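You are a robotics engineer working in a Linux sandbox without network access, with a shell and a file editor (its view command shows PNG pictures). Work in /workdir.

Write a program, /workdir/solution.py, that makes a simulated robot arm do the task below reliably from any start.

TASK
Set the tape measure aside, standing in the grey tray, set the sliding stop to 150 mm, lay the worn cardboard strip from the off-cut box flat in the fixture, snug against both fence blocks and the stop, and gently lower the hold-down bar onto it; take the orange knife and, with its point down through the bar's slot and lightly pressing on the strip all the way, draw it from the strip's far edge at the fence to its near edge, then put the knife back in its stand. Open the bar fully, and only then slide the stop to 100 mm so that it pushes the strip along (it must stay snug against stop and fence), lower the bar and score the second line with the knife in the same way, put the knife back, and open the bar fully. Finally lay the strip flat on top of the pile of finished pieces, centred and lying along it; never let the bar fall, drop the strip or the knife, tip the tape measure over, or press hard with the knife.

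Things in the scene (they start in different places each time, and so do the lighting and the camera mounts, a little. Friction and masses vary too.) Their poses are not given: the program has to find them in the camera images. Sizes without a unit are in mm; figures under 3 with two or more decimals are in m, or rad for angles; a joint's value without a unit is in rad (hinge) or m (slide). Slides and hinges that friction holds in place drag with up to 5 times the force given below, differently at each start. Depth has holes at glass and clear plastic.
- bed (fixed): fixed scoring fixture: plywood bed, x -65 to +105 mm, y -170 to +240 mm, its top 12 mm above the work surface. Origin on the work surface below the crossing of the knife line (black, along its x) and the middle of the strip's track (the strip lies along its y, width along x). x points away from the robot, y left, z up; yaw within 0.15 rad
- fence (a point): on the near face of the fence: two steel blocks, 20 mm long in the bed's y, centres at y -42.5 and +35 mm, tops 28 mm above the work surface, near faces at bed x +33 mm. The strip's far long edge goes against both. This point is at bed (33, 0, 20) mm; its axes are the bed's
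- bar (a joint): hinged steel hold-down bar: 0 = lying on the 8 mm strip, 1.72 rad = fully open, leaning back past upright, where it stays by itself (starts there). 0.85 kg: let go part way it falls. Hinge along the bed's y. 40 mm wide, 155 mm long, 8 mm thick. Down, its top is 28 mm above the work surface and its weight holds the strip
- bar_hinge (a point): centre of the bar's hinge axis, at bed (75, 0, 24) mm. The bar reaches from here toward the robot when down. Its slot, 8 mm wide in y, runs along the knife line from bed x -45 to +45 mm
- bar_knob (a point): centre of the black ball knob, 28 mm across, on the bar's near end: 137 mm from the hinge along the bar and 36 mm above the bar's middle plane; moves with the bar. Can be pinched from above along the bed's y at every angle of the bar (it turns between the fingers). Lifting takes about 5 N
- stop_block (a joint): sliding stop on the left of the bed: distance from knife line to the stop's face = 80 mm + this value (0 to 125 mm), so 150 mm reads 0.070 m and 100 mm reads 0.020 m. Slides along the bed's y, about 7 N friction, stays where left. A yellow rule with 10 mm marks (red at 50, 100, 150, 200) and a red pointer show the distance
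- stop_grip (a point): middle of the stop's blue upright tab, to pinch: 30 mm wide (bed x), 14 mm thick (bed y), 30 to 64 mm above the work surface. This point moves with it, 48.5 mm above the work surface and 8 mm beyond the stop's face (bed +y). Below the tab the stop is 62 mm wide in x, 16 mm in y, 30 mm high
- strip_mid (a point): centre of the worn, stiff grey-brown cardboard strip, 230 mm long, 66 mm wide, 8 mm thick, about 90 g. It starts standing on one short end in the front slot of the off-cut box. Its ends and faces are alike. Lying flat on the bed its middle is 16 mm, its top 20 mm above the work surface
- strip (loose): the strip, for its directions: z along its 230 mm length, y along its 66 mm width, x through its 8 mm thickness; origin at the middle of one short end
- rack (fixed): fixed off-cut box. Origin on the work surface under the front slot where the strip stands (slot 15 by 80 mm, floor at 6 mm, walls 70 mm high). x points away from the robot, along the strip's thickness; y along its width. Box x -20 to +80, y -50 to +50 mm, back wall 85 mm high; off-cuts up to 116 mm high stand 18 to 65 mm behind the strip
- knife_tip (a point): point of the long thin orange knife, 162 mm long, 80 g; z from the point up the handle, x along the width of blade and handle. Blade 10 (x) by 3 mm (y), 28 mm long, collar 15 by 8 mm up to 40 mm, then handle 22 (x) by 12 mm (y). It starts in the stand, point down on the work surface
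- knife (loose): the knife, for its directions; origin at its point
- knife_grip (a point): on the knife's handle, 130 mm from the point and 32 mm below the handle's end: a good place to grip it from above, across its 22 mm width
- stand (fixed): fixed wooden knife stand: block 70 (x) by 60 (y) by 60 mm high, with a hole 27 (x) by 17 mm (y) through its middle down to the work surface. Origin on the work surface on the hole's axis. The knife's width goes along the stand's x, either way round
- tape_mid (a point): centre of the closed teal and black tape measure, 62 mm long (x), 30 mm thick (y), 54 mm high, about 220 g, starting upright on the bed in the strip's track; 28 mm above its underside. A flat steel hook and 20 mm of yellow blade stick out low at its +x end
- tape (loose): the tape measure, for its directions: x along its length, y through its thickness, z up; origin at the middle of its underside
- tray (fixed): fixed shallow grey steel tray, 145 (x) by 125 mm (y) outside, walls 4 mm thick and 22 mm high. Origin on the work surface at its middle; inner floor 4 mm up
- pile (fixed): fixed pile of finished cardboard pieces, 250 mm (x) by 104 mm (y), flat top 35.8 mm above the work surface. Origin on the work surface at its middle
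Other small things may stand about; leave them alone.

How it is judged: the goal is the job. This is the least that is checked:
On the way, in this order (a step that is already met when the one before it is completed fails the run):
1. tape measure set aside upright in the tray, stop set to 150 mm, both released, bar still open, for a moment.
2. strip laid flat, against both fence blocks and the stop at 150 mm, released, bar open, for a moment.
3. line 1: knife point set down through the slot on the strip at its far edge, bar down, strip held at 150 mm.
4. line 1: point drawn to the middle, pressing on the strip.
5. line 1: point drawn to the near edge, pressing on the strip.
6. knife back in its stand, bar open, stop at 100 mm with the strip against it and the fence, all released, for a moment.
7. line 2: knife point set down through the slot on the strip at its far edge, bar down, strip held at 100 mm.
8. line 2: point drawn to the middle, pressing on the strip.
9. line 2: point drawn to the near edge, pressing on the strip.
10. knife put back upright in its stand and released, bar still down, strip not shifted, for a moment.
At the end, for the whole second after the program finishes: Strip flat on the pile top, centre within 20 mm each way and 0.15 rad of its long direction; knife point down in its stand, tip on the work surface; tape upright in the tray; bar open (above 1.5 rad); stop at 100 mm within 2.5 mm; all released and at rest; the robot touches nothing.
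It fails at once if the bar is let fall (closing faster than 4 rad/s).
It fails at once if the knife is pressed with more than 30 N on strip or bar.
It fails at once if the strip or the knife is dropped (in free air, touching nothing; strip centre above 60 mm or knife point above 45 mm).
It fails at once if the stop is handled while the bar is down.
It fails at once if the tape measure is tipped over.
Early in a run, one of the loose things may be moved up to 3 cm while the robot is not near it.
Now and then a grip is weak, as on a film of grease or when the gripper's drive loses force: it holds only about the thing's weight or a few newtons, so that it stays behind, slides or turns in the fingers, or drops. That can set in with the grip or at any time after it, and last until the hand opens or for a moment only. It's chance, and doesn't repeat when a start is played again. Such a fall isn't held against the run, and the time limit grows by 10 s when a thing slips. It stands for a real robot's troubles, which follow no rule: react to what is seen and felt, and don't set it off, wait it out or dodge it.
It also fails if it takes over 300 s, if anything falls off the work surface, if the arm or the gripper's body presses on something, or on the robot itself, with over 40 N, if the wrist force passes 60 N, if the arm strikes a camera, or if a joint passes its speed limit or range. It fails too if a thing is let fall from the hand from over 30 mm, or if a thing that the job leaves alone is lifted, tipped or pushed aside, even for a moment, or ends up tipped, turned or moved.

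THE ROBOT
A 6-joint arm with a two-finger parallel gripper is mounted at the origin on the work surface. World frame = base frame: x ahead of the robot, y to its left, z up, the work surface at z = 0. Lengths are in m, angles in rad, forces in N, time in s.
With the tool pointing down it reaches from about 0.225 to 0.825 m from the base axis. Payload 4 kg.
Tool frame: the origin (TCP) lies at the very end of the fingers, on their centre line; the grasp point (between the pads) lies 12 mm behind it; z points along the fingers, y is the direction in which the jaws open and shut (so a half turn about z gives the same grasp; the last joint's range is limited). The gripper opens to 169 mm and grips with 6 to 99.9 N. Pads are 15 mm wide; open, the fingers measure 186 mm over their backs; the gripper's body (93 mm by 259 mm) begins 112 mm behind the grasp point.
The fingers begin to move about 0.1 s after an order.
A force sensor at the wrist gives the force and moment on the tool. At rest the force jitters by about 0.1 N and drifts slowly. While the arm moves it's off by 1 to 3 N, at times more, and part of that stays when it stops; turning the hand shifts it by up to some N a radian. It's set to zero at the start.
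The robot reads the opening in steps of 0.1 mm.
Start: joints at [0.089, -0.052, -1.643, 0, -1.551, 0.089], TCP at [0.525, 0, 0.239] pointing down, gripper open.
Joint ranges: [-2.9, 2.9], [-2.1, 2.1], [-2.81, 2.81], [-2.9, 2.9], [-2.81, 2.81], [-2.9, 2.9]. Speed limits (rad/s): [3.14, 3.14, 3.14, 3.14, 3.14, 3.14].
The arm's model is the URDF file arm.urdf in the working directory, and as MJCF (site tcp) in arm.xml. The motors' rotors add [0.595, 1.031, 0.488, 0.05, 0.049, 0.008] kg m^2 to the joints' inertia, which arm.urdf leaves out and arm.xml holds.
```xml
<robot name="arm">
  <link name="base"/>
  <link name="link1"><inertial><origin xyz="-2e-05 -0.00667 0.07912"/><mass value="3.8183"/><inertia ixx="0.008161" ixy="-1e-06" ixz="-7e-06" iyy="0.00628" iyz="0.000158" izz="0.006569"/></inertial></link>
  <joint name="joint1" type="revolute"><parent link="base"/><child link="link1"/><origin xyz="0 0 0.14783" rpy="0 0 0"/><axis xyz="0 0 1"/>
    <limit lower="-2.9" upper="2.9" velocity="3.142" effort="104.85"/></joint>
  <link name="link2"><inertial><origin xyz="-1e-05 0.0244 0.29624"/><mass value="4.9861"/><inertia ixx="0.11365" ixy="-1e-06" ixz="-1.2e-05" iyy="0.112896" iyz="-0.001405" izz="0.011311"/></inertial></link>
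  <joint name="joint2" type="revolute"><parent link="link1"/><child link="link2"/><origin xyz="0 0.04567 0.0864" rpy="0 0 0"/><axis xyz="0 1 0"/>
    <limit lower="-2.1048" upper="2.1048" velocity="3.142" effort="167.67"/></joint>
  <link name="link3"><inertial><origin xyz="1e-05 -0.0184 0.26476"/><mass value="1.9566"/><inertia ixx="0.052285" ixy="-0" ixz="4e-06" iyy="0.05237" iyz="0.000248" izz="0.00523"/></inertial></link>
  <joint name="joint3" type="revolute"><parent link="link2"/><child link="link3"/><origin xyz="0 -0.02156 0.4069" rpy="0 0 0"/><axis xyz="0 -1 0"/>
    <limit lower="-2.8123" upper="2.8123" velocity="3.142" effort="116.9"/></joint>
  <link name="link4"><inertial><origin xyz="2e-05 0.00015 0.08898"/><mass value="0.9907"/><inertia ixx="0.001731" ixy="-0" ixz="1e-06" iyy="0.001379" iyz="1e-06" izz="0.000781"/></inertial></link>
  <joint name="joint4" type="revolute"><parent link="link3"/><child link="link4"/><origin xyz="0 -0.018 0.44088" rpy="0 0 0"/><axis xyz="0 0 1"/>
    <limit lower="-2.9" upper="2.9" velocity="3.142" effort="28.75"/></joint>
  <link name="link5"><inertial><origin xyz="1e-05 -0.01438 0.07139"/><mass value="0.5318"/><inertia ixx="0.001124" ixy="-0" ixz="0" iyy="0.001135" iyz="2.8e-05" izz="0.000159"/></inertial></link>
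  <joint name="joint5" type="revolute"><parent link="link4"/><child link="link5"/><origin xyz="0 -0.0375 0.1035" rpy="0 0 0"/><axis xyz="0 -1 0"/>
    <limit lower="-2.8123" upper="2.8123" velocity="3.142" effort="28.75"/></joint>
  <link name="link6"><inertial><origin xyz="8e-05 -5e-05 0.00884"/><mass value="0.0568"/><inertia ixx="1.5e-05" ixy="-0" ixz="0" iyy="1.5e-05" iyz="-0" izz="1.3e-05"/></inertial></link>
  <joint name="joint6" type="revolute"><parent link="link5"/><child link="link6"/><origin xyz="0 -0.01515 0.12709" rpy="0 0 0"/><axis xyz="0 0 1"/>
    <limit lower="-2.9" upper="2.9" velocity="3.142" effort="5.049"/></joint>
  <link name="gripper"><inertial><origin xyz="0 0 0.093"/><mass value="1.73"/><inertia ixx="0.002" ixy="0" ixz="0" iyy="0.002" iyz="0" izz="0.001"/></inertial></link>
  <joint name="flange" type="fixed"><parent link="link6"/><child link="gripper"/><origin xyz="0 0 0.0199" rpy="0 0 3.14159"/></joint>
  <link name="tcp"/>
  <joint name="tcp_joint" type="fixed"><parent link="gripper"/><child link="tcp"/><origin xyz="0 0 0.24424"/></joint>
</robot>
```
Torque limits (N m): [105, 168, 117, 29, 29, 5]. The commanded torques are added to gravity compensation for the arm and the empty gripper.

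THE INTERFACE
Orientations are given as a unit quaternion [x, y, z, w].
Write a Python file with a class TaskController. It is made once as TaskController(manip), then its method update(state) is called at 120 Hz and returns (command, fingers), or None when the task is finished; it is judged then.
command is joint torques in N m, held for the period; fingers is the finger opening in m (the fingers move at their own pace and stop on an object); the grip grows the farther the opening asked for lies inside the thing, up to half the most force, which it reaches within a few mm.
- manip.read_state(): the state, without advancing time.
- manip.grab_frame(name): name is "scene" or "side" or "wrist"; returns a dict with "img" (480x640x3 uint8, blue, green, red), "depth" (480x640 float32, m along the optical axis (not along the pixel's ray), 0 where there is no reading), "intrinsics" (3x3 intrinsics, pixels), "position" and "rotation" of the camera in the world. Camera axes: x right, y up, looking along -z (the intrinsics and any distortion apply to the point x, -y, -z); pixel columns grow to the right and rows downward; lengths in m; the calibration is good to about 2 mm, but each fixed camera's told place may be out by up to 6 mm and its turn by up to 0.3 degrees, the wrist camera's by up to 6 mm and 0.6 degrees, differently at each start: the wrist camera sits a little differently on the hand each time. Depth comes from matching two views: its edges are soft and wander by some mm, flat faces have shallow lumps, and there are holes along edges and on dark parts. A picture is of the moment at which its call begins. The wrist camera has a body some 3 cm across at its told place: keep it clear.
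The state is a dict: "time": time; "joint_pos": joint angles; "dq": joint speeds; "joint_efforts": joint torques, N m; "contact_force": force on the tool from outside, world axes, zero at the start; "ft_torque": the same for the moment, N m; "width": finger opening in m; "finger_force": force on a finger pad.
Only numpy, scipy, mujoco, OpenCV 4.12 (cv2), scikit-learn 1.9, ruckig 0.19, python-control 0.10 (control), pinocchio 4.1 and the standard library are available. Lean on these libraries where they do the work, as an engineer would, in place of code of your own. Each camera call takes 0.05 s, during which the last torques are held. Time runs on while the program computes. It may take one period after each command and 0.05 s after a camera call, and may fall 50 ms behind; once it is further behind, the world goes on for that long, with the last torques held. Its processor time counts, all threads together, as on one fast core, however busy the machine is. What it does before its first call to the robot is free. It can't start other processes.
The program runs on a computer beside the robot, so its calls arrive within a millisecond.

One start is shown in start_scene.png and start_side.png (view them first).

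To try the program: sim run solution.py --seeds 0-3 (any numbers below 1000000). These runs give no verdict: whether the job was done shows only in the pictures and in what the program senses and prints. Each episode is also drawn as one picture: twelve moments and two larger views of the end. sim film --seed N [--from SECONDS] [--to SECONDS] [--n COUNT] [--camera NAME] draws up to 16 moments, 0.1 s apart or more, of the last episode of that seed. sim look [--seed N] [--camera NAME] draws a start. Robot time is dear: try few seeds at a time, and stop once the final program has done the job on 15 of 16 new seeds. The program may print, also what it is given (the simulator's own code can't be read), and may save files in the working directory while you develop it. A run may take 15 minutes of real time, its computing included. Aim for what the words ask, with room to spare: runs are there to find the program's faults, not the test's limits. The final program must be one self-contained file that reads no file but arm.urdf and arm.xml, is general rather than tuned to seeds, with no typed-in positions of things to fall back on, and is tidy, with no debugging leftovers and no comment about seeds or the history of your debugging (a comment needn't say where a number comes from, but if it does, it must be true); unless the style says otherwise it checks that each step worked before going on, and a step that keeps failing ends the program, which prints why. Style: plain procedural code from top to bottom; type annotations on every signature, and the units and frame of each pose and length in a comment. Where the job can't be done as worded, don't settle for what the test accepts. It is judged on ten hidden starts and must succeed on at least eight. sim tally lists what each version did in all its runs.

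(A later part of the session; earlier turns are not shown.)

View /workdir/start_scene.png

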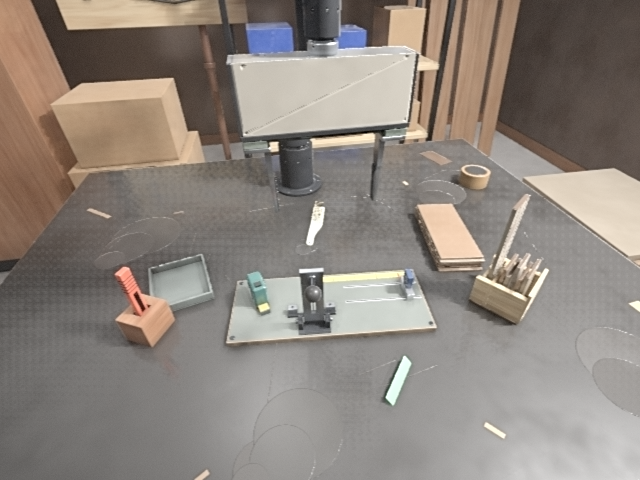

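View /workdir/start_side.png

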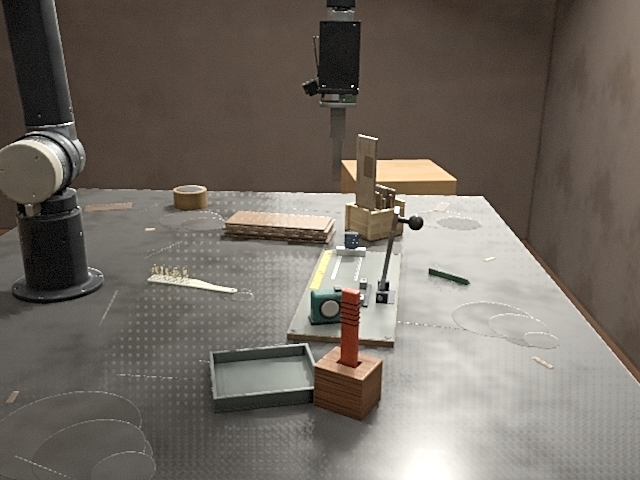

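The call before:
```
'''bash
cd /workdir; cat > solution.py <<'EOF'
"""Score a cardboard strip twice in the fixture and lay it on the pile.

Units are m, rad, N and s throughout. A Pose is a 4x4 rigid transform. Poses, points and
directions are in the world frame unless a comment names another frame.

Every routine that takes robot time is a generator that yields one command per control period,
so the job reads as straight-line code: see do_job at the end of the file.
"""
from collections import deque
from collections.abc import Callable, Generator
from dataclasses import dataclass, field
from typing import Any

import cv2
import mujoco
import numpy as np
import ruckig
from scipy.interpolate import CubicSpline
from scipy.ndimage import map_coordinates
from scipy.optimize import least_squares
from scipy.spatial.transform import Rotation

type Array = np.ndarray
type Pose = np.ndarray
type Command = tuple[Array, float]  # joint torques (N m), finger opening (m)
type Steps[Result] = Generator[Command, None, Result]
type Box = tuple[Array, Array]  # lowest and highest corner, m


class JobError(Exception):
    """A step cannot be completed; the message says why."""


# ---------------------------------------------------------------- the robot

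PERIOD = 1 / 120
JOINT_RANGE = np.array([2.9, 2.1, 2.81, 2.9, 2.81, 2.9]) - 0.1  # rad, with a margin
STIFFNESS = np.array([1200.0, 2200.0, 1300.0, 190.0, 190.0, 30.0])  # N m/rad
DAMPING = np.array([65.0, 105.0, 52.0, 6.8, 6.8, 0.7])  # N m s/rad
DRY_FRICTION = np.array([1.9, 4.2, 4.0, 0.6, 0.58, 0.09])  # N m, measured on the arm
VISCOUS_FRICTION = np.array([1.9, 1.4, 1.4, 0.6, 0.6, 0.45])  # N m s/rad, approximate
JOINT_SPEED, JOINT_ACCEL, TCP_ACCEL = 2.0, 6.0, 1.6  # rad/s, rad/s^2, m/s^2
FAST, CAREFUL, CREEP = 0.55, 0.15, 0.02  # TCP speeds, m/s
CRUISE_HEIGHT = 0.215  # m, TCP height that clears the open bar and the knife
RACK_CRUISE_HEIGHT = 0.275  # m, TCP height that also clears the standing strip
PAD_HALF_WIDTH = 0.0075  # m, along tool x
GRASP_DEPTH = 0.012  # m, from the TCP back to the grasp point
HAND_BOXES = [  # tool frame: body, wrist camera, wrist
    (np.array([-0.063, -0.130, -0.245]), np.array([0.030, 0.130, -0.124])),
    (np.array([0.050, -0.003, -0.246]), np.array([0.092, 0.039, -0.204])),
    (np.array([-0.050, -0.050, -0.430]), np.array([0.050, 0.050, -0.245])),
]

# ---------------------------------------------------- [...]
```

    while result == ruckig.Result.Working:
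        if completed and halt is not None and halt():
            completed = False
            now.control_interface = ruckig.ControlInterface.Velocity
            now.max_acceleration, now.max_jerk = [3 * accel], [150 * accel]
        result = timer.update(now, out)
        out.pass_to_input(now)
        along, rate, change = out.new_position[0], out.new_velocity[0], out.new_acceleration[0]
        robot.target = curve(along)
        yield servo(robot, curve(along, 1) * rate, curve(along, 1) * change + curve(along, 2) * rate**2)
    return completed


def move(robot: Robot, goal: Pose, speed: float, halt: Callable[[], bool] | None = None) -> Steps[bool]:
    """Move the tool in a straight line. False if halt() cut the move short."""
    start = forward(robot.target)
    turn = Rotation.from_matrix(goal[:3, :3] @ start[:3, :3].T).as_rotvec()
    shift = goal[:3, 3] - start[:3, 3]
    count = 4 + int(np.linalg.norm(shift) / 0.03 + np.linalg.norm(turn) / 0.15)
    poses = [rigid(cv2.Rodrigues(turn * part)[0] @ start[:3, :3], start[:3, 3] + shift * part)
             for part in np.linspace(0, 1, count)]
    return (yield from follow(robot, poses, speed, halt))


def travel(robot: Robot, goal: Pose, height: float = CRUISE_HEIGHT, speed: float = FAST,
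           halt: Callable[[], bool] | None = None) -> Steps[bool]:
    """Rise to height (m), swing over to above the goal and come down to it."""
    start = forward(robot.target)
    if start[2, 3] < height - 0.005:
        if not (yield from move(robot, raised(start, height - start[2, 3]), speed, halt)):
            return False
    above = raised(goal, max(0.0, height - goal[2, 3]))
    joints = solve(above)
    if joints is None:
        raise JobError(f"the arm cannot reach {np.round(above[:3, 3], 3)} m")
    guesses = np.linspace(robot.target, joints, 16)
    poses = [forward(guess) for guess in guesses]
    for pose, level in zip(poses, np.linspace(poses[0][2, 3], above[2, 3], len(poses))):
        pose[2, 3] = level
    if not (yield from follow(robot, poses, speed, halt, guesses)):
        return False
    return above[2, 3] - goal[2, 3] < 1e-6 or (yield from move(robot, goal, speed, halt))


def reach(robot: Robot, goal: Pose) -> Steps[bool]:
    """Bring the open fingers round a thing. If they bump into something, back out and return False."""
    start = forward(robot.target)
    yield from wait(robot, 0.1)
    if (yield from move(robot, goal, 0.1, pressed(robot, 9.0))):
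        yield from wait(robot, 0.15)
        return True
    yield from move(robot, start, CAREFUL)
    return False


def touch_down(robot: Robot, depth: float, force: float) -> Steps[bool]:
    """Creep down by at most depth (m); True if something pushed back with force (N)."""
    yield from wait(robot, 0.2)
    below = raised(forward(robot.target), -depth)
    return not (yield from move(robot, below, CREEP, pressed(robot, force, np.array([0.0, 0.0, 1.0]))))


def drag(robot: Robot, goal: Array, speed: float, press: float = 0.0, zero: float = 0.0) -> Steps[Array]:
    """Draw the TCP level to goal (m, world) against friction, without overshoot.

    With press (N) the height yields so that the vertical force stays that far above the sensor's
    reading zero (N). Returns one row per period: distance left (m), height gained (m), force (N).
    """
    start = forward(robot.target)
    direction = unit(np.r_[goal[:2] - start[:2, 3], 0.0])
    length = (goal - start[:3, 3]) @ direction
    along, rise, pull, record = 0.0, 0.0, 0.0, []
    for tick in range(round((length / speed + 3.0) / PERIOD)):
        position = tool(robot)[:3, 3]
        left, load = (goal - position) @ direction, wrist_force(robot)[2] - zero
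        record.append((left, position[2] - start[2, 3], load))
        if left < 0.0002 or abs(position[2] - start[2, 3]) > 0.005:
            break
        lag = along - (length - left)
        if press:
            rise += np.clip(0.0015 * (load - press), -0.01, 0.01) * PERIOD
        along += min(speed * min(1.0, 3 * tick * PERIOD), 0.003 + 4 * (length - along),
                     5 * max(0.0, 0.006 - lag)) * PERIOD
        along = min(along, length + 0.0003)
        pull = np.clip(pull + 9000 * lag * PERIOD, -5.0, 45.0)
        previous = robot.target
        robot.target = solve_near(rigid(start[:3, :3], start[:3, 3] + along * direction + [0, 0, rise]), previous)
        torques, opening = servo(robot, (robot.target - previous) / PERIOD)
        yield torques + jacobian(robot.target)[:3].T @ (pull * direction), opening
    yield from relax(robot)
    return np.array(record)


def grip(robot: Robot, width: float) -> Steps[bool]:
    """Close the fingers; True if they stop firmly on something about width (m) across."""
    robot.opening = max(0.0, width - 0.012)
    widths = deque(maxlen=12)
    for tick in range(round(1.5 / PERIOD)):
        yield servo(robot)
        widths.append(robot.state["width"])
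        if tick * PERIOD > 0.3 and np.ptp(widths) < 0.00025:
            break
    return abs(robot.state["width"] - width) < 0.005


def release(robot: Robot, opening: float) -> Steps[None]:
    """Open the fingers to opening (m)."""
    robot.opening = opening
    for _ in range(round(1.2 / PERIOD)):
        yield servo(robot)
        if abs(robot.state["width"] - opening) < 0.001:
            break


def slipping(robot: Robot) -> Callable[[], bool]:
    """A test for the thing now held having left the fingers."""
    width = robot.state["width"]
    return lambda: robot.state["width"] < width - 0.003


# ---------------------------------------------------------------- seeing

def develop(frame: dict[str, Any], mount: Pose) -> View:
    """Turn a camera frame into world points, with the camera's told pose corrected by mount."""
    camera = rigid(Rotation.from_quat(frame["rotation"]).as_matrix(), frame["position"]) @ mount
    intrinsics = np.asarray(frame["intrinsics"])
    depth = cv2.medianBlur(frame["depth"], 3)
    smooth = cv2.morphologyEx(depth, cv2.MORPH_GRADIENT, np.ones((3, 3))) < 0.025 * depth
    depth[depth == 0] = np.nan
    right = ((np.arange(depth.shape[1]) - intrinsics[0, 2]) / intrinsics[0, 0]).astype(np.float32)
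    up = ((intrinsics[1, 2] - np.arange(depth.shape[0])) / intrinsics[1, 1]).astype(np.float32)
    points = cv2.transform(cv2.merge([right * depth, up[:, None] * depth, -depth]), camera[:3])
    return View(cv2.cvtColor(cv2.blur(frame["img"], (3, 3)), cv2.COLOR_BGR2HSV), points, smooth, camera, intrinsics)


def look(robot: Robot) -> Steps[View]:
    """Take a wrist picture from where the arm stands."""
    yield from wait(robot, 0.15)
    yield from rest(robot)
    return develop(robot.manip.grab_frame("wrist"), robot.mount)


def look_down(robot: Robot, point: Array, yaw: float, height: float = CRUISE_HEIGHT) -> Steps[View]:
    """Take a wrist picture with the camera over a point (m, world) and the TCP at height (m)."""
    yield from travel(robot, at(point[0], point[1], 0, yaw) @ hand(-0.071, 0.018, height), min(height, CRUISE_HEIGHT))
    return (yield from look(robot))


def look_fixed(robot: Robot, name: str) -> Steps[View]:
    """Take a picture with a fixed camera, levelled on the work surface."""
    yield from rest(robot)
    view = develop(robot.manip.grab_frame(name), np.eye(4))
    points = view.points[::6, ::6][within_reach(view.points[::6, ::6])]
    plane = np.zeros(3)
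    for band in (0.012, 0.005, 0.003):
        design = np.c_[points[:, :2], np.ones(len(points))]
        near = np.abs(points[:, 2] - design @ plane) < band
        plane = np.linalg.lstsq(design[near], points[near, 2], rcond=None)[0]
    view.points[..., 2] -= view.points[..., :2] @ plane[:2] + plane[2]
    return view


def within_reach(points: Array) -> Array:
    radius = np.hypot(points[..., 0], points[..., 1])
    return (radius > 0.2) & (radius < 0.9) & (points[..., 0] > 0.1) & (points[..., 2] > -0.02)


def coloured(view: View, hues: tuple[int, int], saturation: int) -> Array:
    """Mask of pixels in a range of OpenCV hues (which may wrap past red) and at least that saturated."""
    hue = (view.hsv[..., 0].astype(int) - hues[0]) % 180
    return (hue <= (hues[1] - hues[0]) % 180) & (view.hsv[..., 1] >= saturation)


def biggest_patch(mask: Array) -> Array:
    _, labels, stats, _ = cv2.connectedComponentsWithStats(mask.astype(np.uint8))
    return labels == 1 + np.argmax(stats[1:, cv2.CC_STAT_AREA]) if len(stats) > 1 else mask


def thinned(points: Array, cell: float) -> Array:
    """One point per cube of side cell (m)."""
    cells = np.floor(points / cell).astype(np.int64)
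    return points[np.unique(cells @ [1 << 24, 1 << 12, 1], return_index=True)[1]]


def bounding_rectangle(points: Array) -> tuple[Pose, Array]:
    """Smallest rectangle round the points' x and y: its pose (x along the long side) and size (m)."""
    (x, y), (first, second), degrees = cv2.minAreaRect(points[:, :2].astype(np.float32))
    yaw = np.radians(degrees) + (np.pi / 2 if second > first else 0.0)
    return at(x, y, 0, wrapped(yaw, np.pi)), np.array([max(first, second), min(first, second)])


def search_top(points: Array, size: Array, top: float, name: str, rim: bool = False) -> Pose:
    """Coarse pose of the rectangle of size (m) whose top face, or only its rim, is at height top (m)."""
    cell, corner, shape = 0.004, np.array([0.0, -0.9]), (226, 451)
    heights = np.full(shape, -1.0, np.float32)
    np.maximum.at(heights, tuple(((points[:, :2] - corner) / cell + 0.5).astype(int).T), points[:, 2])
    level = (np.abs(heights - top) < (0.008 if rim else 0.005)).astype(np.float32)
    reach_cells = int(np.linalg.norm(size) / 2 / cell) + 4
    offsets = np.moveaxis(np.mgrid[-reach_cells:reach_cells + 1, -reach_cells:reach_cells + 1], 0, -1) * cell
    best, pose = 0.0, None
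    for yaw in np.radians(np.arange(-90, 90, 6 if size.max() < 0.3 else 3)):
        outside = (np.abs(offsets @ at(yaw=yaw)[:2, :2]) - size / 2).max(axis=-1)
        face = (outside < 0.002) & ((outside > -0.006) | (not rim))
        around = ((outside > 0.005) & (outside < 0.013)) | ((outside < -0.012) & rim)
        score = cv2.filter2D(level, -1, (face / face.sum() - around / around.sum()).astype(np.float32),
                             borderType=cv2.BORDER_CONSTANT)
        if score.max() > best:
            best, pose = score.max(), at(*(corner + cell * np.array(np.unravel_index(score.argmax(), shape))), 0, yaw)
    if best < 0.3:
        raise JobError(f"the {name} is not in sight")
    return pose


def trace_outline(view: View, pose: Pose, size: Array, top: float, base: float, span: float) -> tuple[Array, Array]:
    """Find a block's sides within span (m) of a rectangle, where the height falls from top to base.

    Returns points on the sides (m, world) and each side's outward normal in the rectangle's frame.
    """
    spots, normals = [], []
    for normal in np.array([[1, 0], [-1, 0], [0, 1], [0, -1]]):
        across = np.abs(normal[::-1])
        half = size @ across / 2 - 0.004
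        for offset in np.linspace(-half, half, int(np.clip(half / 0.001, 5, 70))):
            spots.append(np.r_[normal * size / 2 + across * offset, 0.0])
            normals.append(np.r_[normal, 0.0])
    spots, normals = transform(pose, spots), np.array(normals)
    outward, middle = normals @ pose[:3, :3].T, (top + base) / 2
    facing = np.sum((view.camera[:3, 3] - spots) * outward, axis=1) > 0
    spots[:, 2] = np.where(facing, middle, top)
    steps = np.linspace(-span, span, 49)
    seen = transform(inverse(view.camera), spots[:, None] + steps[:, None] * outward[:, None])
    columns = view.intrinsics[0, 2] - view.intrinsics[0, 0] * seen[..., 0] / seen[..., 2]
    rows = view.intrinsics[1, 2] + view.intrinsics[1, 1] * seen[..., 1] / seen[..., 2]
    heights = map_coordinates(view.points[..., 2], [rows, columns], order=1, cval=np.nan)
    high = heights > middle
    last_high = len(steps) - 1 - np.argmax(high[:, ::-1], axis=1)
    first_low = np.argmax((heights < middle) & (np.arange(len(steps)) > last_high[:, None]), axis=1)
    valid = high.any(axis=1) & (heights[:, -1] < base + 0.3 * (top - base)) & ~(heights > top + 0.004).any(axis=1)
    valid &= (steps[first_low] - steps[last_high]) < 0.003
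    edges = spots + outward * ((steps[last_high] + steps[first_low]) / 2)[:, None]
    return edges[valid], normals[valid, :2]


def outline_misfit(edges: Array, normals: Array, pose: Pose, size: Array) -> Array:
    """How far (m) each traced point lies outside its side of the rectangle."""
    return np.sum(transform(inverse(pose), edges)[:, :2] * normals - np.abs(normals) * size / 2, axis=1)


def fit_block(view: View, pose: Pose, size: Array, top: float, base: float, span: float = 0.012) -> Pose | None:
    """Refine the level pose of a block of size (m) that rises from height base to top (m)."""
    for width in (span, 0.006):
        edges, normals = trace_outline(view, pose, size, top, base, width)
        if np.abs(normals).sum(axis=0).min() < 4:
            return None
        fit = least_squares(lambda v: outline_misfit(edges, normals, pose @ at(v[0], v[1], 0, v[2]), size),
                            np.zeros(3), loss="soft_l1", f_scale=0.0005, x_scale=0.001)
        pose = pose @ at(fit.x[0], fit.x[1], 0, fit.x[2])
    return pose if np.median(np.abs(fit.fun)) < 0.003 else None


def calibrate(views: list[View], middle: Pose) -> tuple[Pose, Pose]:
    """From wrist views of the bed at different hand yaws: the camera's mount correction and the bed's pose.

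    The work surface fixes the camera's height and tilt, the bed's outline the rest.
    """
    def mount_of(v: Array) -> Pose:
        return rigid(cv2.Rodrigues(v[3:6])[0], v[:3])

    def misfit(v: Array) -> Array:
        parts, pose = [], middle @ at(v[6], v[7], 0, v[8])
        for camera, floor, rays, levels, normals in sightings:
            camera = camera @ mount_of(v)
            directions = rays @ camera[:3, :3].T
            edges = camera[:3, 3] + directions * ((levels - camera[2, 3]) / directions[:, 2])[:, None]
            parts += [transform(camera, floor)[:, 2], outline_misfit(edges, normals, pose, BED_SIZE)]
        return np.concatenate(parts)

    values = np.zeros(9)
    for span, band in ((0.02, 0.009), (0.008, 0.003), (0.006, 0.002)):
        sightings = []
        for told in views:
            camera = told.camera @ mount_of(values)
            points = cv2.transform(told.points, (camera @ inverse(told.camera))[:3])
            view = View(told.hsv, points, told.smooth, camera, told.intrinsics)
            sparse = points[::14, ::14].reshape(-1, 3)
            floor = sparse[np.abs(sparse[:, 2] - np.nanpercentile(sparse[:, 2], 20)) < band]
            level = float(np.median(floor[:, 2]))
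            edges, normals = trace_outline(view, middle @ at(values[6], values[7], 0, values[8]), BED_SIZE,
                                           level + BED_TOP, level, span)
            if len(edges) < 60:
                raise JobError("the bed's outline is not in sight")
            to_camera = inverse(camera)
            sightings.append((told.camera, transform(to_camera, floor), transform(to_camera, edges),
                              edges[:, 2] - level, normals))
        fit = least_squares(misfit, values, loss="soft_l1", f_scale=0.0005, x_scale=0.001, ftol=1e-4)
        values = fit.x
    if np.median(np.abs(fit.fun)) > 0.001:
        raise JobError("the wrist camera's views of the bed do not agree")
    return mount_of(values), middle @ at(values[6], values[7], 0, values[8]) @ at(-BED_MIDDLE[0], -BED_MIDDLE[1])


def fit_face(points: Array, camera: Pose) -> tuple[Pose, Array]:
    """Pose (x along the length, z toward the camera) and size (m) of the flat face that holds most points."""
    sample = points[::max(1, len(points) // 1500)].astype(float)
    triples = sample[np.random.default_rng(0).integers(len(sample), size=(80, 3))]
    normals = np.cross(triples[:, 1] - triples[:, 0], triples[:, 2] - triples[:, 0])
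    normals /= np.linalg.norm(normals, axis=1, keepdims=True) + 1e-12
    close = np.abs(sample @ normals.T - np.sum(normals * triples[:, 0], axis=1)) < 0.0012
    flat = sample[close[:, np.argmax(close.sum(axis=0) * normals.any(axis=1))]]
    centre = flat.mean(axis=0)
    first, _, normal = np.linalg.svd(flat - centre, full_matrices=False)[2]
    normal = normal * np.sign(normal @ (camera[:3, 3] - centre))
    plane = rigid(np.c_[first, np.cross(normal, first), normal], centre)
    local = transform(inverse(plane), points)
    rectangle, size = bounding_rectangle(local[np.abs(local[:, 2]) < 0.0015])
    return plane @ rectangle, size


def see_tape(view: View) -> tuple[Pose, float] | None:
    """Level pose of the tape measure's outline (origin on the work surface) and the height of its top (m)."""
    teal = biggest_patch(coloured(view, (75, 98), 80) & view.smooth)
    if teal.sum() < 150:
        return None
    points = view.points[teal]
    top = float(np.percentile(points[:, 2], 85))
    around = view.points[view.smooth & (np.abs(view.points[..., 2] - top + 0.002) < 0.008)]
    return bounding_rectangle(around[np.linalg.norm(around - np.median(points, axis=0), axis=1) < 0.048])[0], top


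def see_stop(view: View, bed: Pose) -> float:
    """Bed y (m) of the stop's face."""
    local = transform(inverse(bed), view.points[view.smooth & (np.abs(view.points[..., 2] - TAB_TOP) < 0.003)])
    local = local[(np.abs(local[:, 0]) < 0.02) & (local[:, 1] > 0.07) & (local[:, 1] < 0.23)]
    if len(local) < 20:
        raise JobError("the stop's tab is not in sight")
    return float(np.mean(np.percentile(local[:, 1], [5, 95]))) - TAB_OFFSET


def knob_centre(bed: Pose, angle: float) -> Array:
    return transform(bed @ at(*HINGE, pitch=angle), KNOB)


def see_bar(view: View, bed: Pose) -> float:
    """The bar's angle (rad), from where its knob is."""
    points = view.points[view.smooth & (view.points[..., 2] > 0.045)]
    local = transform(inverse(bed @ at(*HINGE)), points)
    points = points[(np.abs(local[:, 1]) < 0.011) & (np.abs(np.hypot(local[:, 0], local[:, 2]) - 0.142) < 0.018)]
    angles = np.arange(-0.08, BAR_OPEN + 0.04, 0.005)
    gaps = np.array([np.linalg.norm(points - knob_centre(bed, angle), axis=1) for angle in angles]) - KNOB_RADIUS
    votes = np.exp(-(gaps / 0.0015) ** 2).sum(axis=1) - (gaps < -0.004).sum(axis=1)
    if votes.max() < 30:
        raise JobError("the bar's knob is not in sight")
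    return float(angles[votes.argmax()])


def see_standing_strip(view: View, near: Array) -> Pose | None:
    """Pose of the strip in the off-cut box (x up, z toward the camera), looked for round the point near."""
    heights = view.points[..., 2]
    mask = (np.linalg.norm(view.points[..., :2] - near[:2], axis=-1) < 0.09) & view.smooth
    mask = biggest_patch(mask & (heights > RACK_CONTENTS + 0.008) & (heights < 0.25))
    if mask.sum() < 1000:
        return None
    face, size = fit_face(view.points[mask], view.camera)
    if face[2, 0] < 0:
        face = face @ at(yaw=np.pi)
    if abs(size[1] - STRIP_SIZE[1]) > 0.008 or face[2, 0] < 0.95:
        return None
    return face @ at(size[0] / 2 - STRIP_SIZE[0] / 2, 0, -STRIP_SIZE[2] / 2)


def see_standing_knife(view: View, stand: Pose) -> Pose | None:
    """Pose of the knife if it stands in its stand with its point on the work surface."""
    local = transform(inverse(stand), view.points[view.smooth & (view.points[..., 2] > 0.12)])
    local = local[np.hypot(local[:, 0], local[:, 1]) < 0.045]
    if len(local) < 60:
        return None
    top = np.percentile(local[:, 2], 80)
    if abs(top - KNIFE_LENGTH) > 0.006:
        return None
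    end = bounding_rectangle(local[local[:, 2] > top - 0.005])[0][:2, 3]
    axis = unit(np.r_[end - np.clip(0.3 * end, -0.002, 0.002), top - STAND_TOP])
    across = unit(np.cross(axis, [1.0, 0.0, 0.0]))
    return stand @ rigid(np.c_[np.cross(across, axis), across, axis], np.r_[end, top] - KNIFE_LENGTH * axis)


def see_held_knife(view: View, tcp: Pose, expected: Pose) -> Pose | None:
    """Pose of the knife in the tool frame, from its handle's broad face; expected is in that frame too."""
    local = transform(inverse(tcp), view.points[coloured(view, (172, 14), 110)])
    local = local[(np.abs(local[:, 1]) < 0.008) & (np.linalg.norm(local - [0, 0, -0.02], axis=1) < 0.085)]
    if len(local) < 150:
        return None
    guess = np.polyfit(local[:, 2], local[:, 0], 1)
    slope, offset = least_squares(lambda v: np.polyval(v, local[:, 2]) - local[:, 0], guess,
                                  loss="cauchy", f_scale=0.0004, x_scale=0.001).x
    face = at(offset, 0, 0, pitch=np.arctan(slope))
    local = transform(inverse(face), local)
    end = np.percentile(local[np.abs(local[:, 0] + 0.003) < 0.005, 2], 3)
    upright = at(yaw=wrapped(heading(expected), 2 * np.pi) // np.pi * np.pi + np.pi / 2) @ np.diag([1.0, -1, -1, 1])
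    return face @ at(-KNIFE_THICKNESS / 2, 0, end + KNIFE_LENGTH) @ upright


def see_held_strip(view: View, tcp: Pose, expected: Pose) -> Pose | None:
    """Pose of the strip in the tool frame; expected is in that frame too."""
    local = transform(inverse(tcp), view.points[view.smooth & coloured(view, (0, 30), 25)])
    local = local[(np.abs(local[:, 1]) < 0.031) & (np.linalg.norm(local, axis=1) < 0.16) & (local[:, 2] > -0.118)]
    if len(local) < 1500:
        return None
    face, size = fit_face(local, inverse(tcp) @ view.camera)
    along = unit(np.cross(expected[:3, 1], face[:3, 2]))
    face = rigid(np.c_[along, np.cross(face[:3, 2], along), face[:3, 2]], face[:3, 3] * [1, 0, 1])
    local = transform(inverse(face), local)
    lengths = local[np.abs(local[:, 2]) < 0.0015, 0]
    side = np.sign(along[0])
    end = side * (np.percentile(side * lengths, 99.8) - STRIP_SIZE[0] / 2)
    return face @ at(end, 0, -STRIP_SIZE[2] / 2)


# ---------------------------------------------------------------- the job, step by step

def report(robot: Robot, text: str) -> None:
    print(f"{robot.state['time']:5.1f} s: {text}")


def survey(robot: Robot) -> Steps[Scene]:
    """Find the things roughly with the fixed cameras, then calibrate the wrist camera and refine."""
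    clouds = []
    for name in ("scene", "side"):
        view = yield from look_fixed(robot, name)
        clouds.append(view.points[view.smooth & within_reach(view.points) & (view.points[..., 2] < 0.23)])
    points = np.vstack(clouds)
    tall = thinned(points[points[:, 2] > 0.05], 0.006)
    highest = points[points[:, 2] > 0.19]
    if len(highest) < 20:
        raise JobError("the strip is not in sight")
    middle = search_top(points, BED_SIZE, BED_TOP, "bed")
    tray = search_top(points, TRAY_SIZE, TRAY_TOP, "tray", rim=True)
    stand = search_top(points, STAND_SIZE, STAND_TOP, "knife stand")
    pile = search_top(points, PILE_SIZE, PILE_TOP, "pile")

    views = []
    for turn, shift in ((0.0, 0.0), (np.pi / 2, 0.04), (-np.pi / 2, -0.06)):
        views.append((yield from look_down(robot, transform(middle, [0, shift, 0]), heading(middle) + turn, 0.25)))
    robot.mount, bed = calibrate(views, middle)

    view = yield from look_down(robot, (tray[:3, 3] + stand[:3, 3]) / 2, -np.pi / 2)
    tray = fit_block(view, tray, TRAY_SIZE, TRAY_TOP, 0.0, 0.018)
    stand = fit_block(view, stand, STAND_SIZE, STAND_TOP, 0.0, 0.018)
    if tray is None or stand is None:
        raise JobError("the wrist camera does not find the tray and the knife stand")
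    return Scene(bed, tray, stand, pile, np.median(highest, axis=0), tall)


def put_tape_aside(robot: Robot, scene: Scene) -> Steps[None]:
    spot = transform(scene.bed, [0, -0.09, 0])
    for _ in range(ATTEMPTS):
        seen = see_tape((yield from look_down(robot, spot, heading(scene.bed))))
        if seen is None:
            raise JobError("the tape measure is not in sight")
        outline, top = seen
        tape, spot = raised(outline, top - TAPE_SIZE[2]), outline[:3, 3]
        report(robot, f"tape {np.round(tape[:3, 3], 4)} {heading(tape):.2f}")
        if np.all(np.abs(transform(inverse(scene.tray), spot)[:2]) < TRAY_SIZE / 2 - 0.02) and abs(tape[2, 3] - TRAY_FLOOR) < 0.004:
            return
        obstacles = scene.tall[scene.tall[:, 2] > 0.08]
        grasps = [hand(0, 0, 0.014, 0, tilt) for tilt in (0.0, 0.2, 0.4)]
        grasp = grasps[roomiest([[tape @ grasp] for grasp in grasps], obstacles, "take the tape measure")]
        places = [at(*scene.tray[:2, 3], TRAY_FLOOR, heading(tape) + turn) @ at(-0.008)
                  for turn in (0, -0.4, 0.4, -0.8, 0.8, -1.2, 1.2, -1.6, -2.0)]
        place = places[roomiest([[place @ grasp] for place in places], obstacles, "set the tape measure down")]
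        robot.opening = 0.055
        yield from travel(robot, raised(tape @ grasp, 0.06))
        if not (yield from reach(robot, tape @ grasp)):
            continue
        if (yield from grip(robot, TAPE_SIZE[1] + 0.002)):
            lost = slipping(robot)
            yield from move(robot, raised(tape @ grasp, 0.036 - tape[2, 3]), CAREFUL, lost)
            yield from move(robot, raised(place @ grasp, 0.036 - TRAY_FLOOR), 0.25, lost)
            yield from move(robot, raised(place @ grasp, 0.005), CAREFUL, lost)
            yield from touch_down(robot, 0.009, 4.5)
            spot = place[:3, 3]
        yield from release(robot, 0.055)
    raise JobError("the tape measure would not stay in the tray")


def set_stop(robot: Robot, scene: Scene, setting: float) -> Steps[None]:
    """Slide the stop until its face is at bed y = setting (m)."""
    near = 0.17
    for _ in range(ATTEMPTS):
        view = yield from look_down(robot, transform(scene.bed, [0, near, 0]), heading(scene.bed), 0.19)
        near = see_stop(view, scene.bed)
        report(robot, f"stop {near:.4f}")
        if abs(near - setting) < 0.001:
            return
        options = [[scene.bed @ hand(0, face + TAB_OFFSET, TAB_MIDDLE, 0, tilt) @ at(z=GRASP_DEPTH)
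                    for face in (near, setting)] for tilt in (0.0, 0.2, 0.4)]
        start, end = options[roomiest(options, scene.tall[scene.tall[:, 2] > 0.08], "take the stop's tab")]
        robot.opening = 0.034
        yield from travel(robot, raised(start, 0.04), 0.19)
        if (yield from reach(robot, start)) and (yield from grip(robot, TAB_SIZE[1])):
            yield from drag(robot, end[:3, 3], 0.04)
            near = setting
        yield from release(robot, 0.034)
    raise JobError(f"the stop would not go to {setting * 1000:.0f} mm")


def strip_grasp(along: float, tilt: float) -> Pose:
    """Tool pose, strip frame, that pinches the long edges with the fingertips just short of the underside."""
    return hand(along, 0, 0.0005 - STRIP_SIZE[2] / 2 + PAD_HALF_WIDTH * abs(np.sin(tilt)), 0, tilt)


def strip_in_fixture(bed: Pose, setting: float) -> Pose:
    """Pose of the strip against the fence and the stop, its x toward the stop."""
    return bed @ at(0, setting - STRIP_SIZE[0] / 2, BED_TOP + STRIP_SIZE[2] / 2, np.pi / 2)


def load_strip(robot: Robot, scene: Scene, setting: float) -> Steps[None]:
    bearing = np.arctan2(scene.rack[1], scene.rack[0])
    robot.opening = 0.095
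    yield from travel(robot, at(*scene.rack[:2], 0, bearing) @ hand(-0.10, 0, 0.24, 0, 0.6), 0.24)
    view = yield from look(robot)
    pile = fit_block(view, scene.pile, PILE_SIZE, PILE_TOP, 0.0)
    strip = see_standing_strip(view, scene.rack)
    report(robot, f"strip {np.round(strip, 4)}")
    strip = strip @ at(RACK_FLOOR + STRIP_SIZE[0] / 2 - strip[2, 3])
    grasp = strip_grasp(0.028, -np.pi / 4)
    yield from move(robot, strip @ grasp @ at(z=-0.04), FAST)
    yield from reach(robot, strip @ grasp)
    yield from grip(robot, STRIP_SIZE[1])
    yield from move(robot, strip @ at(0.085) @ grasp, CAREFUL)
    held = see_held_strip((yield from look(robot)), tool(robot), inverse(grasp))
    report(robot, f"held {np.round(grasp @ held, 4)}")
    place = strip_in_fixture(scene.bed, setting) @ at(yaw=np.pi)
    yield from move(robot, strip @ at(0.085, 0, 0.05) @ grasp, CAREFUL)
    short = place @ at(0.004, -0.003)
    yield from travel(robot, raised(short @ grasp, 0.06), 0.24, 0.35)
    held = see_held_strip((yield from look(robot)), tool(robot), inverse(grasp))
    report(robot, f"held {np.round(grasp @ held, 4)}")
    yield from move(robot, raised(short @ grasp, 0.004), CAREFUL)
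    touched = yield from touch_down(robot, 0.006, 3.5)
    report(robot, f"touched {touched} {(tool(robot) @ inverse(grasp))[2, 3]:.4f}")
    level = (tool(robot) @ inverse(grasp))[2, 3] - place[2, 3] + 0.0003
    yield from move(robot, raised(place @ at(-0.001, 0.001) @ grasp, level), CREEP / 2)
    yield from wait(robot, 0.2)
    yield from relax(robot)
    yield from release(robot, STRIP_SIZE[1] + 0.007)
    yield from move(robot, forward(robot.target) @ at(z=-0.05), CAREFUL)


def see_strip_in_fixture(robot: Robot, scene: Scene, setting: float) -> Steps[Pose | None]:
    ideal = strip_in_fixture(scene.bed, setting)
    view = yield from look_down(robot, transform(ideal, [-0.03, 0, 0]), heading(scene.bed))
    report(robot, f"stop {see_stop(view, scene.bed):.4f} bar {see_bar(view, scene.bed):.3f}")
    return fit_block(view, ideal, STRIP_SIZE[:2], BED_TOP + STRIP_SIZE[2], BED_TOP)


def nudge(robot: Robot, start: Pose, distance: float) -> Steps[None]:
    """Lower the closed fingers to the tool pose start and push along tool x by distance (m), gently."""
    robot.opening = 0.0
    yield from travel(robot, raised(start, 0.03))
    if (yield from reach(robot, start)):
        yield from move(robot, start @ at(distance), CREEP / 2, pressed(robot, 5.0, -start[:3, 0]))
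        yield from wait(robot, 0.2)
        yield from move(robot, raised(start, 0.002), CAREFUL)


def snug_strip(robot: Robot, scene: Scene, setting: float) -> Steps[Pose]:
    for _ in range(ATTEMPTS):
        strip = yield from see_strip_in_fixture(robot, scene, setting)
        if strip is None:
            raise JobError("the strip is not lying in the fixture")
        local = inverse(scene.bed) @ strip
        lean = wrapped(heading(local) - np.pi / 2, np.pi)
        fence_gap = max(-local[0, 3] + lean * (block - local[1, 3]) for block in (-0.0425, 0.035))
        stop_gap = setting - local[1, 3] - STRIP_SIZE[0] / 2
        report(robot, f"gaps {fence_gap:.4f} {stop_gap:.4f} lean {lean:.4f}")
        if fence_gap > 0.001:
            back = 0.006 + fence_gap
            yield from nudge(robot, scene.bed @ hand(-FENCE_X - PAD_HALF_WIDTH - back, -0.004, BED_TOP + 0.002), back + 0.0015)
        elif stop_gap > 0.001:
            back = 0.006 + stop_gap
            end = setting - STRIP_SIZE[0] - PAD_HALF_WIDTH
            yield from nudge(robot, scene.bed @ hand(0, end - back, BED_TOP + 0.002, np.pi / 2), back + 0.0015)
        else:
            return strip
    raise JobError("the strip would not lie snug against the fence and the stop")


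def swing_bar(robot: Robot, scene: Scene, goal: float) -> Steps[None]:
    """Take the bar by its knob and swing it to the angle goal (rad)."""
    def on_knob(angle: float) -> Pose:
        return hand(*(knob_centre(scene.bed, angle) - [0, 0, GRASP_DEPTH]), heading(scene.bed))

    angle = BAR_OPEN - goal
    for _ in range(ATTEMPTS):
        robot.opening = 0.05
        yield from travel(robot, raised(on_knob(angle), 0.04))
        if (yield from reach(robot, on_knob(angle))) and (yield from grip(robot, 2 * KNOB_RADIUS)):
            lost, almost = slipping(robot), goal + 0.06 * np.sign(angle - goal)
            if (yield from follow(robot, [on_knob(a) for a in np.linspace(angle, almost, 20)], CAREFUL, lost)):
                yield from follow(robot, [on_knob(a) for a in np.linspace(almost, goal, 4)], CREEP, lost)
                yield from wait(robot, 0.15)
            yield from relax(robot)
        yield from release(robot, 0.05)
        yield from move(robot, raised(forward(robot.target), 0.05), FAST)
        angle = see_bar((yield from look(robot)), scene.bed)
        report(robot, f"bar {angle:.3f}")
        if abs(angle - goal) < 0.03:
            return
    raise JobError(f"the bar would not go to {goal} rad")


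def look_at_knife(robot: Robot, scene: Scene) -> Steps[Pose | None]:
    view = yield from look_down(robot, transform(scene.stand, [0, -0.03, 0]), heading(scene.stand) - np.pi / 2)
    return see_standing_knife(view, scene.stand)


def score_line(robot: Robot, scene: Scene) -> Steps[None]:
    knife = yield from look_at_knife(robot, scene)
    report(robot, f"knife {np.round(inverse(scene.stand) @ knife, 4)}")
    grasp = hand(0, 0, 0.090, -np.pi / 2)
    robot.opening = 0.05
    yield from move(robot, knife @ at(z=0.09) @ grasp, FAST)
    yield from reach(robot, knife @ grasp)
    yield from grip(robot, KNIFE_WIDTH)
    yield from move(robot, knife @ at(z=0.07) @ grasp, CAREFUL)
    held = see_held_knife((yield from look(robot)), tool(robot), inverse(grasp))
    report(robot, f"held {np.round(grasp @ held, 4)}")
    far = scene.bed @ at(FENCE_X - 0.0025, 0, BED_TOP + STRIP_SIZE[2])
    yield from move(robot, raised(far, 0.05) @ grasp, 0.3)
    held = see_held_knife((yield from look(robot)), tool(robot), inverse(grasp))
    report(robot, f"held {np.round(grasp @ held, 4)}")
    grasp = inverse(held)
    yield from move(robot, raised(far, 0.014) @ grasp, CAREFUL)
    yield from wait(robot, 0.2)
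    zero = wrist_force(robot)[2]
    touched = yield from touch_down(robot, 0.019, SCORING_FORCE - 2)
    report(robot, f"touched {touched} {np.round((inverse(scene.bed) @ tool(robot) @ held)[:3, 3], 4)}")
    yield from wait(robot, 0.3)
    record = yield from drag(robot, (far @ at(0.005 - STRIP_SIZE[1]) @ grasp)[:3, 3], 0.025, SCORING_FORCE, zero)
    report(robot, f"scored {np.round(record.min(axis=0), 4)} {np.round(record.max(axis=0), 4)}")
    yield from move(robot, raised(forward(robot.target), 0.052), CAREFUL)
    yield from move(robot, raised(scene.stand, 0.072) @ grasp, 0.3)
    held = see_held_knife((yield from look(robot)), tool(robot), inverse(grasp))
    report(robot, f"held {np.round(grasp @ held, 4)}")
    grasp = inverse(held)
    yield from move(robot, raised(scene.stand, 0.066) @ grasp, CAREFUL)
    yield from wait(robot, 0.1)
    yield from move(robot, raised(scene.stand, 0.005) @ grasp, 0.05, pressed(robot, 6.0))
    touched = yield from touch_down(robot, 0.010, 3.5)
    report(robot, f"touched {touched} {np.round((inverse(scene.stand) @ tool(robot) @ held)[:3, 3], 4)}")
    yield from relax(robot)
    yield from release(robot, 0.07)
    knife = yield from look_at_knife(robot, scene)
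    report(robot, f"knife {np.round(inverse(scene.stand) @ knife, 4)}")


def stack_strip(robot: Robot, scene: Scene, setting: float) -> Steps[None]:
    strip = yield from see_strip_in_fixture(robot, scene, setting)
    grasp = strip_grasp(0.011, np.pi / 4)
    robot.opening = STRIP_SIZE[1] + 0.009
    take = strip @ at(0, 0.0015, 0.0003) @ grasp
    yield from travel(robot, take @ at(z=-0.04))
    yield from reach(robot, take)
    yield from grip(robot, STRIP_SIZE[1])
    yield from move(robot, raised(take, 0.07), CAREFUL)
    held = see_held_strip((yield from look(robot)), tool(robot), inverse(grasp))
    report(robot, f"held {np.round(grasp @ held, 4)}")
    place = raised(scene.pile, PILE_TOP + STRIP_SIZE[2] / 2)
    yield from travel(robot, raised(place @ grasp, 0.03), CRUISE_HEIGHT, 0.35)
    held = see_held_strip((yield from look(robot)), tool(robot), inverse(grasp))
    report(robot, f"held {np.round(grasp @ held, 4)}")
    yield from move(robot, raised(place @ grasp, 0.004), CAREFUL)
    touched = yield from touch_down(robot, 0.007, 3.5)
    report(robot, f"touched {touched} {(tool(robot) @ inverse(grasp))[2, 3]:.4f}")
    yield from relax(robot)
    yield from release(robot, STRIP_SIZE[1] + 0.02)
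    yield from move(robot, forward(robot.target) @ at(z=-0.05), CAREFUL)
    view = yield from look_down(robot, place[:3, 3], heading(place) + np.pi / 2)
    strip = fit_block(view, place, STRIP_SIZE[:2], PILE_TOP + STRIP_SIZE[2], PILE_TOP)
    pile = fit_block(view, scene.pile, PILE_SIZE, PILE_TOP, 0)
    report(robot, f"on pile {np.round(inverse(pile) @ strip, 4)}")


def do_job(robot: Robot) -> Steps[None]:
    scene = yield from survey(robot)
    report(robot, str([(np.round(p[:2, 3], 4), round(heading(p), 3)) for p in (scene.bed, scene.tray, scene.stand, scene.pile)]) + str(scene.rack))
    yield from put_tape_aside(robot, scene)
    for setting in STOP_SETTINGS:
        yield from set_stop(robot, scene, setting)
        if setting == STOP_SETTINGS[0]:
            yield from load_strip(robot, scene, setting)
        yield from snug_strip(robot, scene, setting)
        yield from swing_bar(robot, scene, 0.0)
        yield from score_line(robot, scene)
        yield from swing_bar(robot, scene, BAR_OPEN)
    yield from stack_strip(robot, scene, STOP_SETTINGS[-1])


class TaskController:
    def __init__(self, manip: Any) -> None:
        state = manip.read_state()
        self.robot = Robot(manip, state, np.array(state["joint_pos"]), state["width"])
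        self.job = do_job(self.robot)

    def update(self, state: dict[str, Any]) -> Command | None:
        self.robot.state = state
        self.robot.forces.append(state["contact_force"])
        try:
            return next(self.job, None)
        except JobError as error:
            report(self.robot, f"giving up: {error}")
            return None
EOF
cat > dev/wrap.py <<'EOF'
"""Development wrapper: runs solution.py, logging states and frames."""
import sys, pickle, time, traceback, os
sys.path.insert(0,'/workdir')
import numpy as np
import solution as S
class Tap:
    def __init__(s,m,o): s.m=m; s.o=o
    def read_state(s): return s.m.read_state()
    def grab_frame(s,n):
        f=s.m.grab_frame(n); r=s.o.c.robot
        pickle.dump(dict(f,name=n,t=r.state['time'],q=np.array(r.state['joint_pos']),width=r.state['width'],mount=r.mount),s.o.ff); s.o.ff.flush()
        return f
class TaskController:
    def __init__(s,manip):
        s.dir=f'/workdir/dev/data/r{int(time.time()*1000)%10**9}'; os.makedirs(s.dir); print(s.dir)
        s.ff=open(s.dir+'/frames.pkl','wb'); s.lf=open(s.dir+'/log.bin','wb'); s.n=0
        s.c=S.TaskController(Tap(manip,s))
    def update(s,st):
        try: out=s.c.update(st)
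        except Exception: traceback.print_exc(); out=None
        if out is not None:
            s.lf.write(np.r_[st['time'],st['joint_pos'],s.c.robot.target,out[0],st['contact_force'],st['ft_torque'],st['width'],out[1],st['finger_force'],st['dq']].tobytes()); s.n+=1
        if out is None or s.n%30==0: s.lf.flush()
        return out
EOF
cat > dev/t1.py <<'EOF'
import sys,pickle,glob,time; sys.path.insert(0,'.')
from solution import *
log,fr=pickle.load(open(glob.glob('dev/data/p1_*')[0],'rb'))
W=[f for f in fr if f['name']=='wrist']
class M:
    def grab_frame(s,n): return [f for f in fr if f['name']==n][0]
r=Robot(M(),log[0],log[0]['joint_pos'],.1)
def run(g):
    try:
        while True: next(g)
    except StopIteration as e: return e.value
cl=[]
for n in('scene','side'):
    t=time.process_time();view=run(look_fixed(r,n));cl.append(view.points[view.smooth & within_reach(view.points) & (view.points[..., 2] < 0.23)]);print(time.process_time()-t)
P=np.vstack(cl);print(np.median(P[P[:,2]>.19],axis=0))
o={}
for a in [(BED_SIZE,BED_TOP,'bed'),(TRAY_SIZE,TRAY_TOP,'tray',True),(STAND_SIZE,STAND_TOP,'stand'),(PILE_SIZE,PILE_TOP,'pile')]:
    t=time.process_time();p=search_top(P,*a);o[a[2]]=p;print(a[2],p[:2,3],heading(p),time.process_time()-t)
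t=time.process_time();mount,bed=calibrate([develop(W[i],np.eye(4)) for i in(0,2,3)],o['bed']);print(mount,bed[:2,3],heading(bed),time.process_time()-t)
V=[develop(f,mount) for f in W]
sh=lambda p:None if p is None else (np.round(p[:3,3],4),round(heading(p),3))
for i,v in enumerate(V):
    print(i,sh(fit_block(v,o['tray'],TRAY_SIZE,TRAY_TOP,0,.018)),sh(fit_block(v,o['stand'],STAND_SIZE,STAND_TOP,0,.018)),sh(fit_block(v,o['pile'],PILE_SIZE,PILE_TOP,0)))
    s=see_tape(v);print('   tape',s and (sh(s[0]),s[1]))
    for fn in(see_stop,see_bar):
        try:print('   ',fn(v,bed))
        except JobError as e:print('   ',e)
print(see_standing_strip(V[6],np.median(P[P[:,2]>.19],axis=0)))
print(see_standing_knife(V[5],fit_block(V[5],o['stand'],STAND_SIZE,STAND_TOP,0,.018)))
EOF
python3 dev/t1.py
```

```text
0.02460005799999987
0.017261956999999883
[0.5854615  0.34178582 0.21103959]
bed [0.548 0.028] 0.15707963267948966 0.25549592900000007
tray [ 0.556 -0.36 ] 0.0 0.10598924999999992
stand [ 0.424 -0.344] 0.0 0.08342286300000001
pile [0.408 0.336] 0.0 0.1408766239999999
[[ 0.99999458  0.00289191 -0.00157473  0.00387246]
 [-0.0028968   0.99999096 -0.00311413  0.0011465 ]
 [ 0.00156571  0.00311868  0.99999391 -0.00118234]
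 [ 0.          0.          0.          1.        ]] [ 0.53048079 -0.01160085] 0.13484620206384795 0.13442946099999986
0 (array([ 0.555 , -0.3603,  0.    ]), -0.022) (array([ 0.4216, -0.3445,  0.    ]), 0.019) (array([0.3972, 0.3404, 0.    ]), 0.051)
   tape None
    0.18918582972281028
    1.7200000000000015
1 (array([ 0.5551, -0.3604,  0.    ]), -0.024) None (array([0.3974, 0.3409, 0.    ]), 0.04)
   tape None
    0.18874166351571803
    1.7200000000000015
2 None None None
   tape ((array([ 0.537 , -0.0864,  0.    ]), -0.026), 0.06526041030883789)
    0.1895324975504489
    1.4800000000000013
3 None None None
   tape None
    the stop's tab is not in sight
    1.7200000000000015
4 (array([ 0.5552, -0.3605,  0.    ]), -0.025) (array([ 0.4213, -0.3448,  0.    ]), 0.03) None
   tape ((array([ 0.5362, -0.1021,  0.    ]), -0.072), 0.06640785932540894)
    the stop's tab is not in sight
    the bar's knob is not in sight
5 (array([ 0.5552, -0.3603,  0.    ]), -0.022) (array([ 0.4217, -0.3442,  0.    ]), 0.023) None
   tape None
    the stop's tab is not in sight
    the bar's knob is not in sight
6 None None (array([0.4014, 0.3408, 0.    ]), 0.05)
   tape None
    0.1912495150053256
    the bar's knob is not in sight
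7 None None (array([0.3974, 0.3405, 0.    ]), 0.049)
   tape None
    0.19045811100312376
    1.7200000000000015
8 (array([ 0.5551, -0.3607,  0.    ]), -0.021) (array([ 0.4215, -0.3445,  0.    ]), 0.041) (array([0.3991, 0.3403, 0.    ]), 0.048)
   tape None
    0.18948393018041526
    the bar's knob is not in sight
None
None
```

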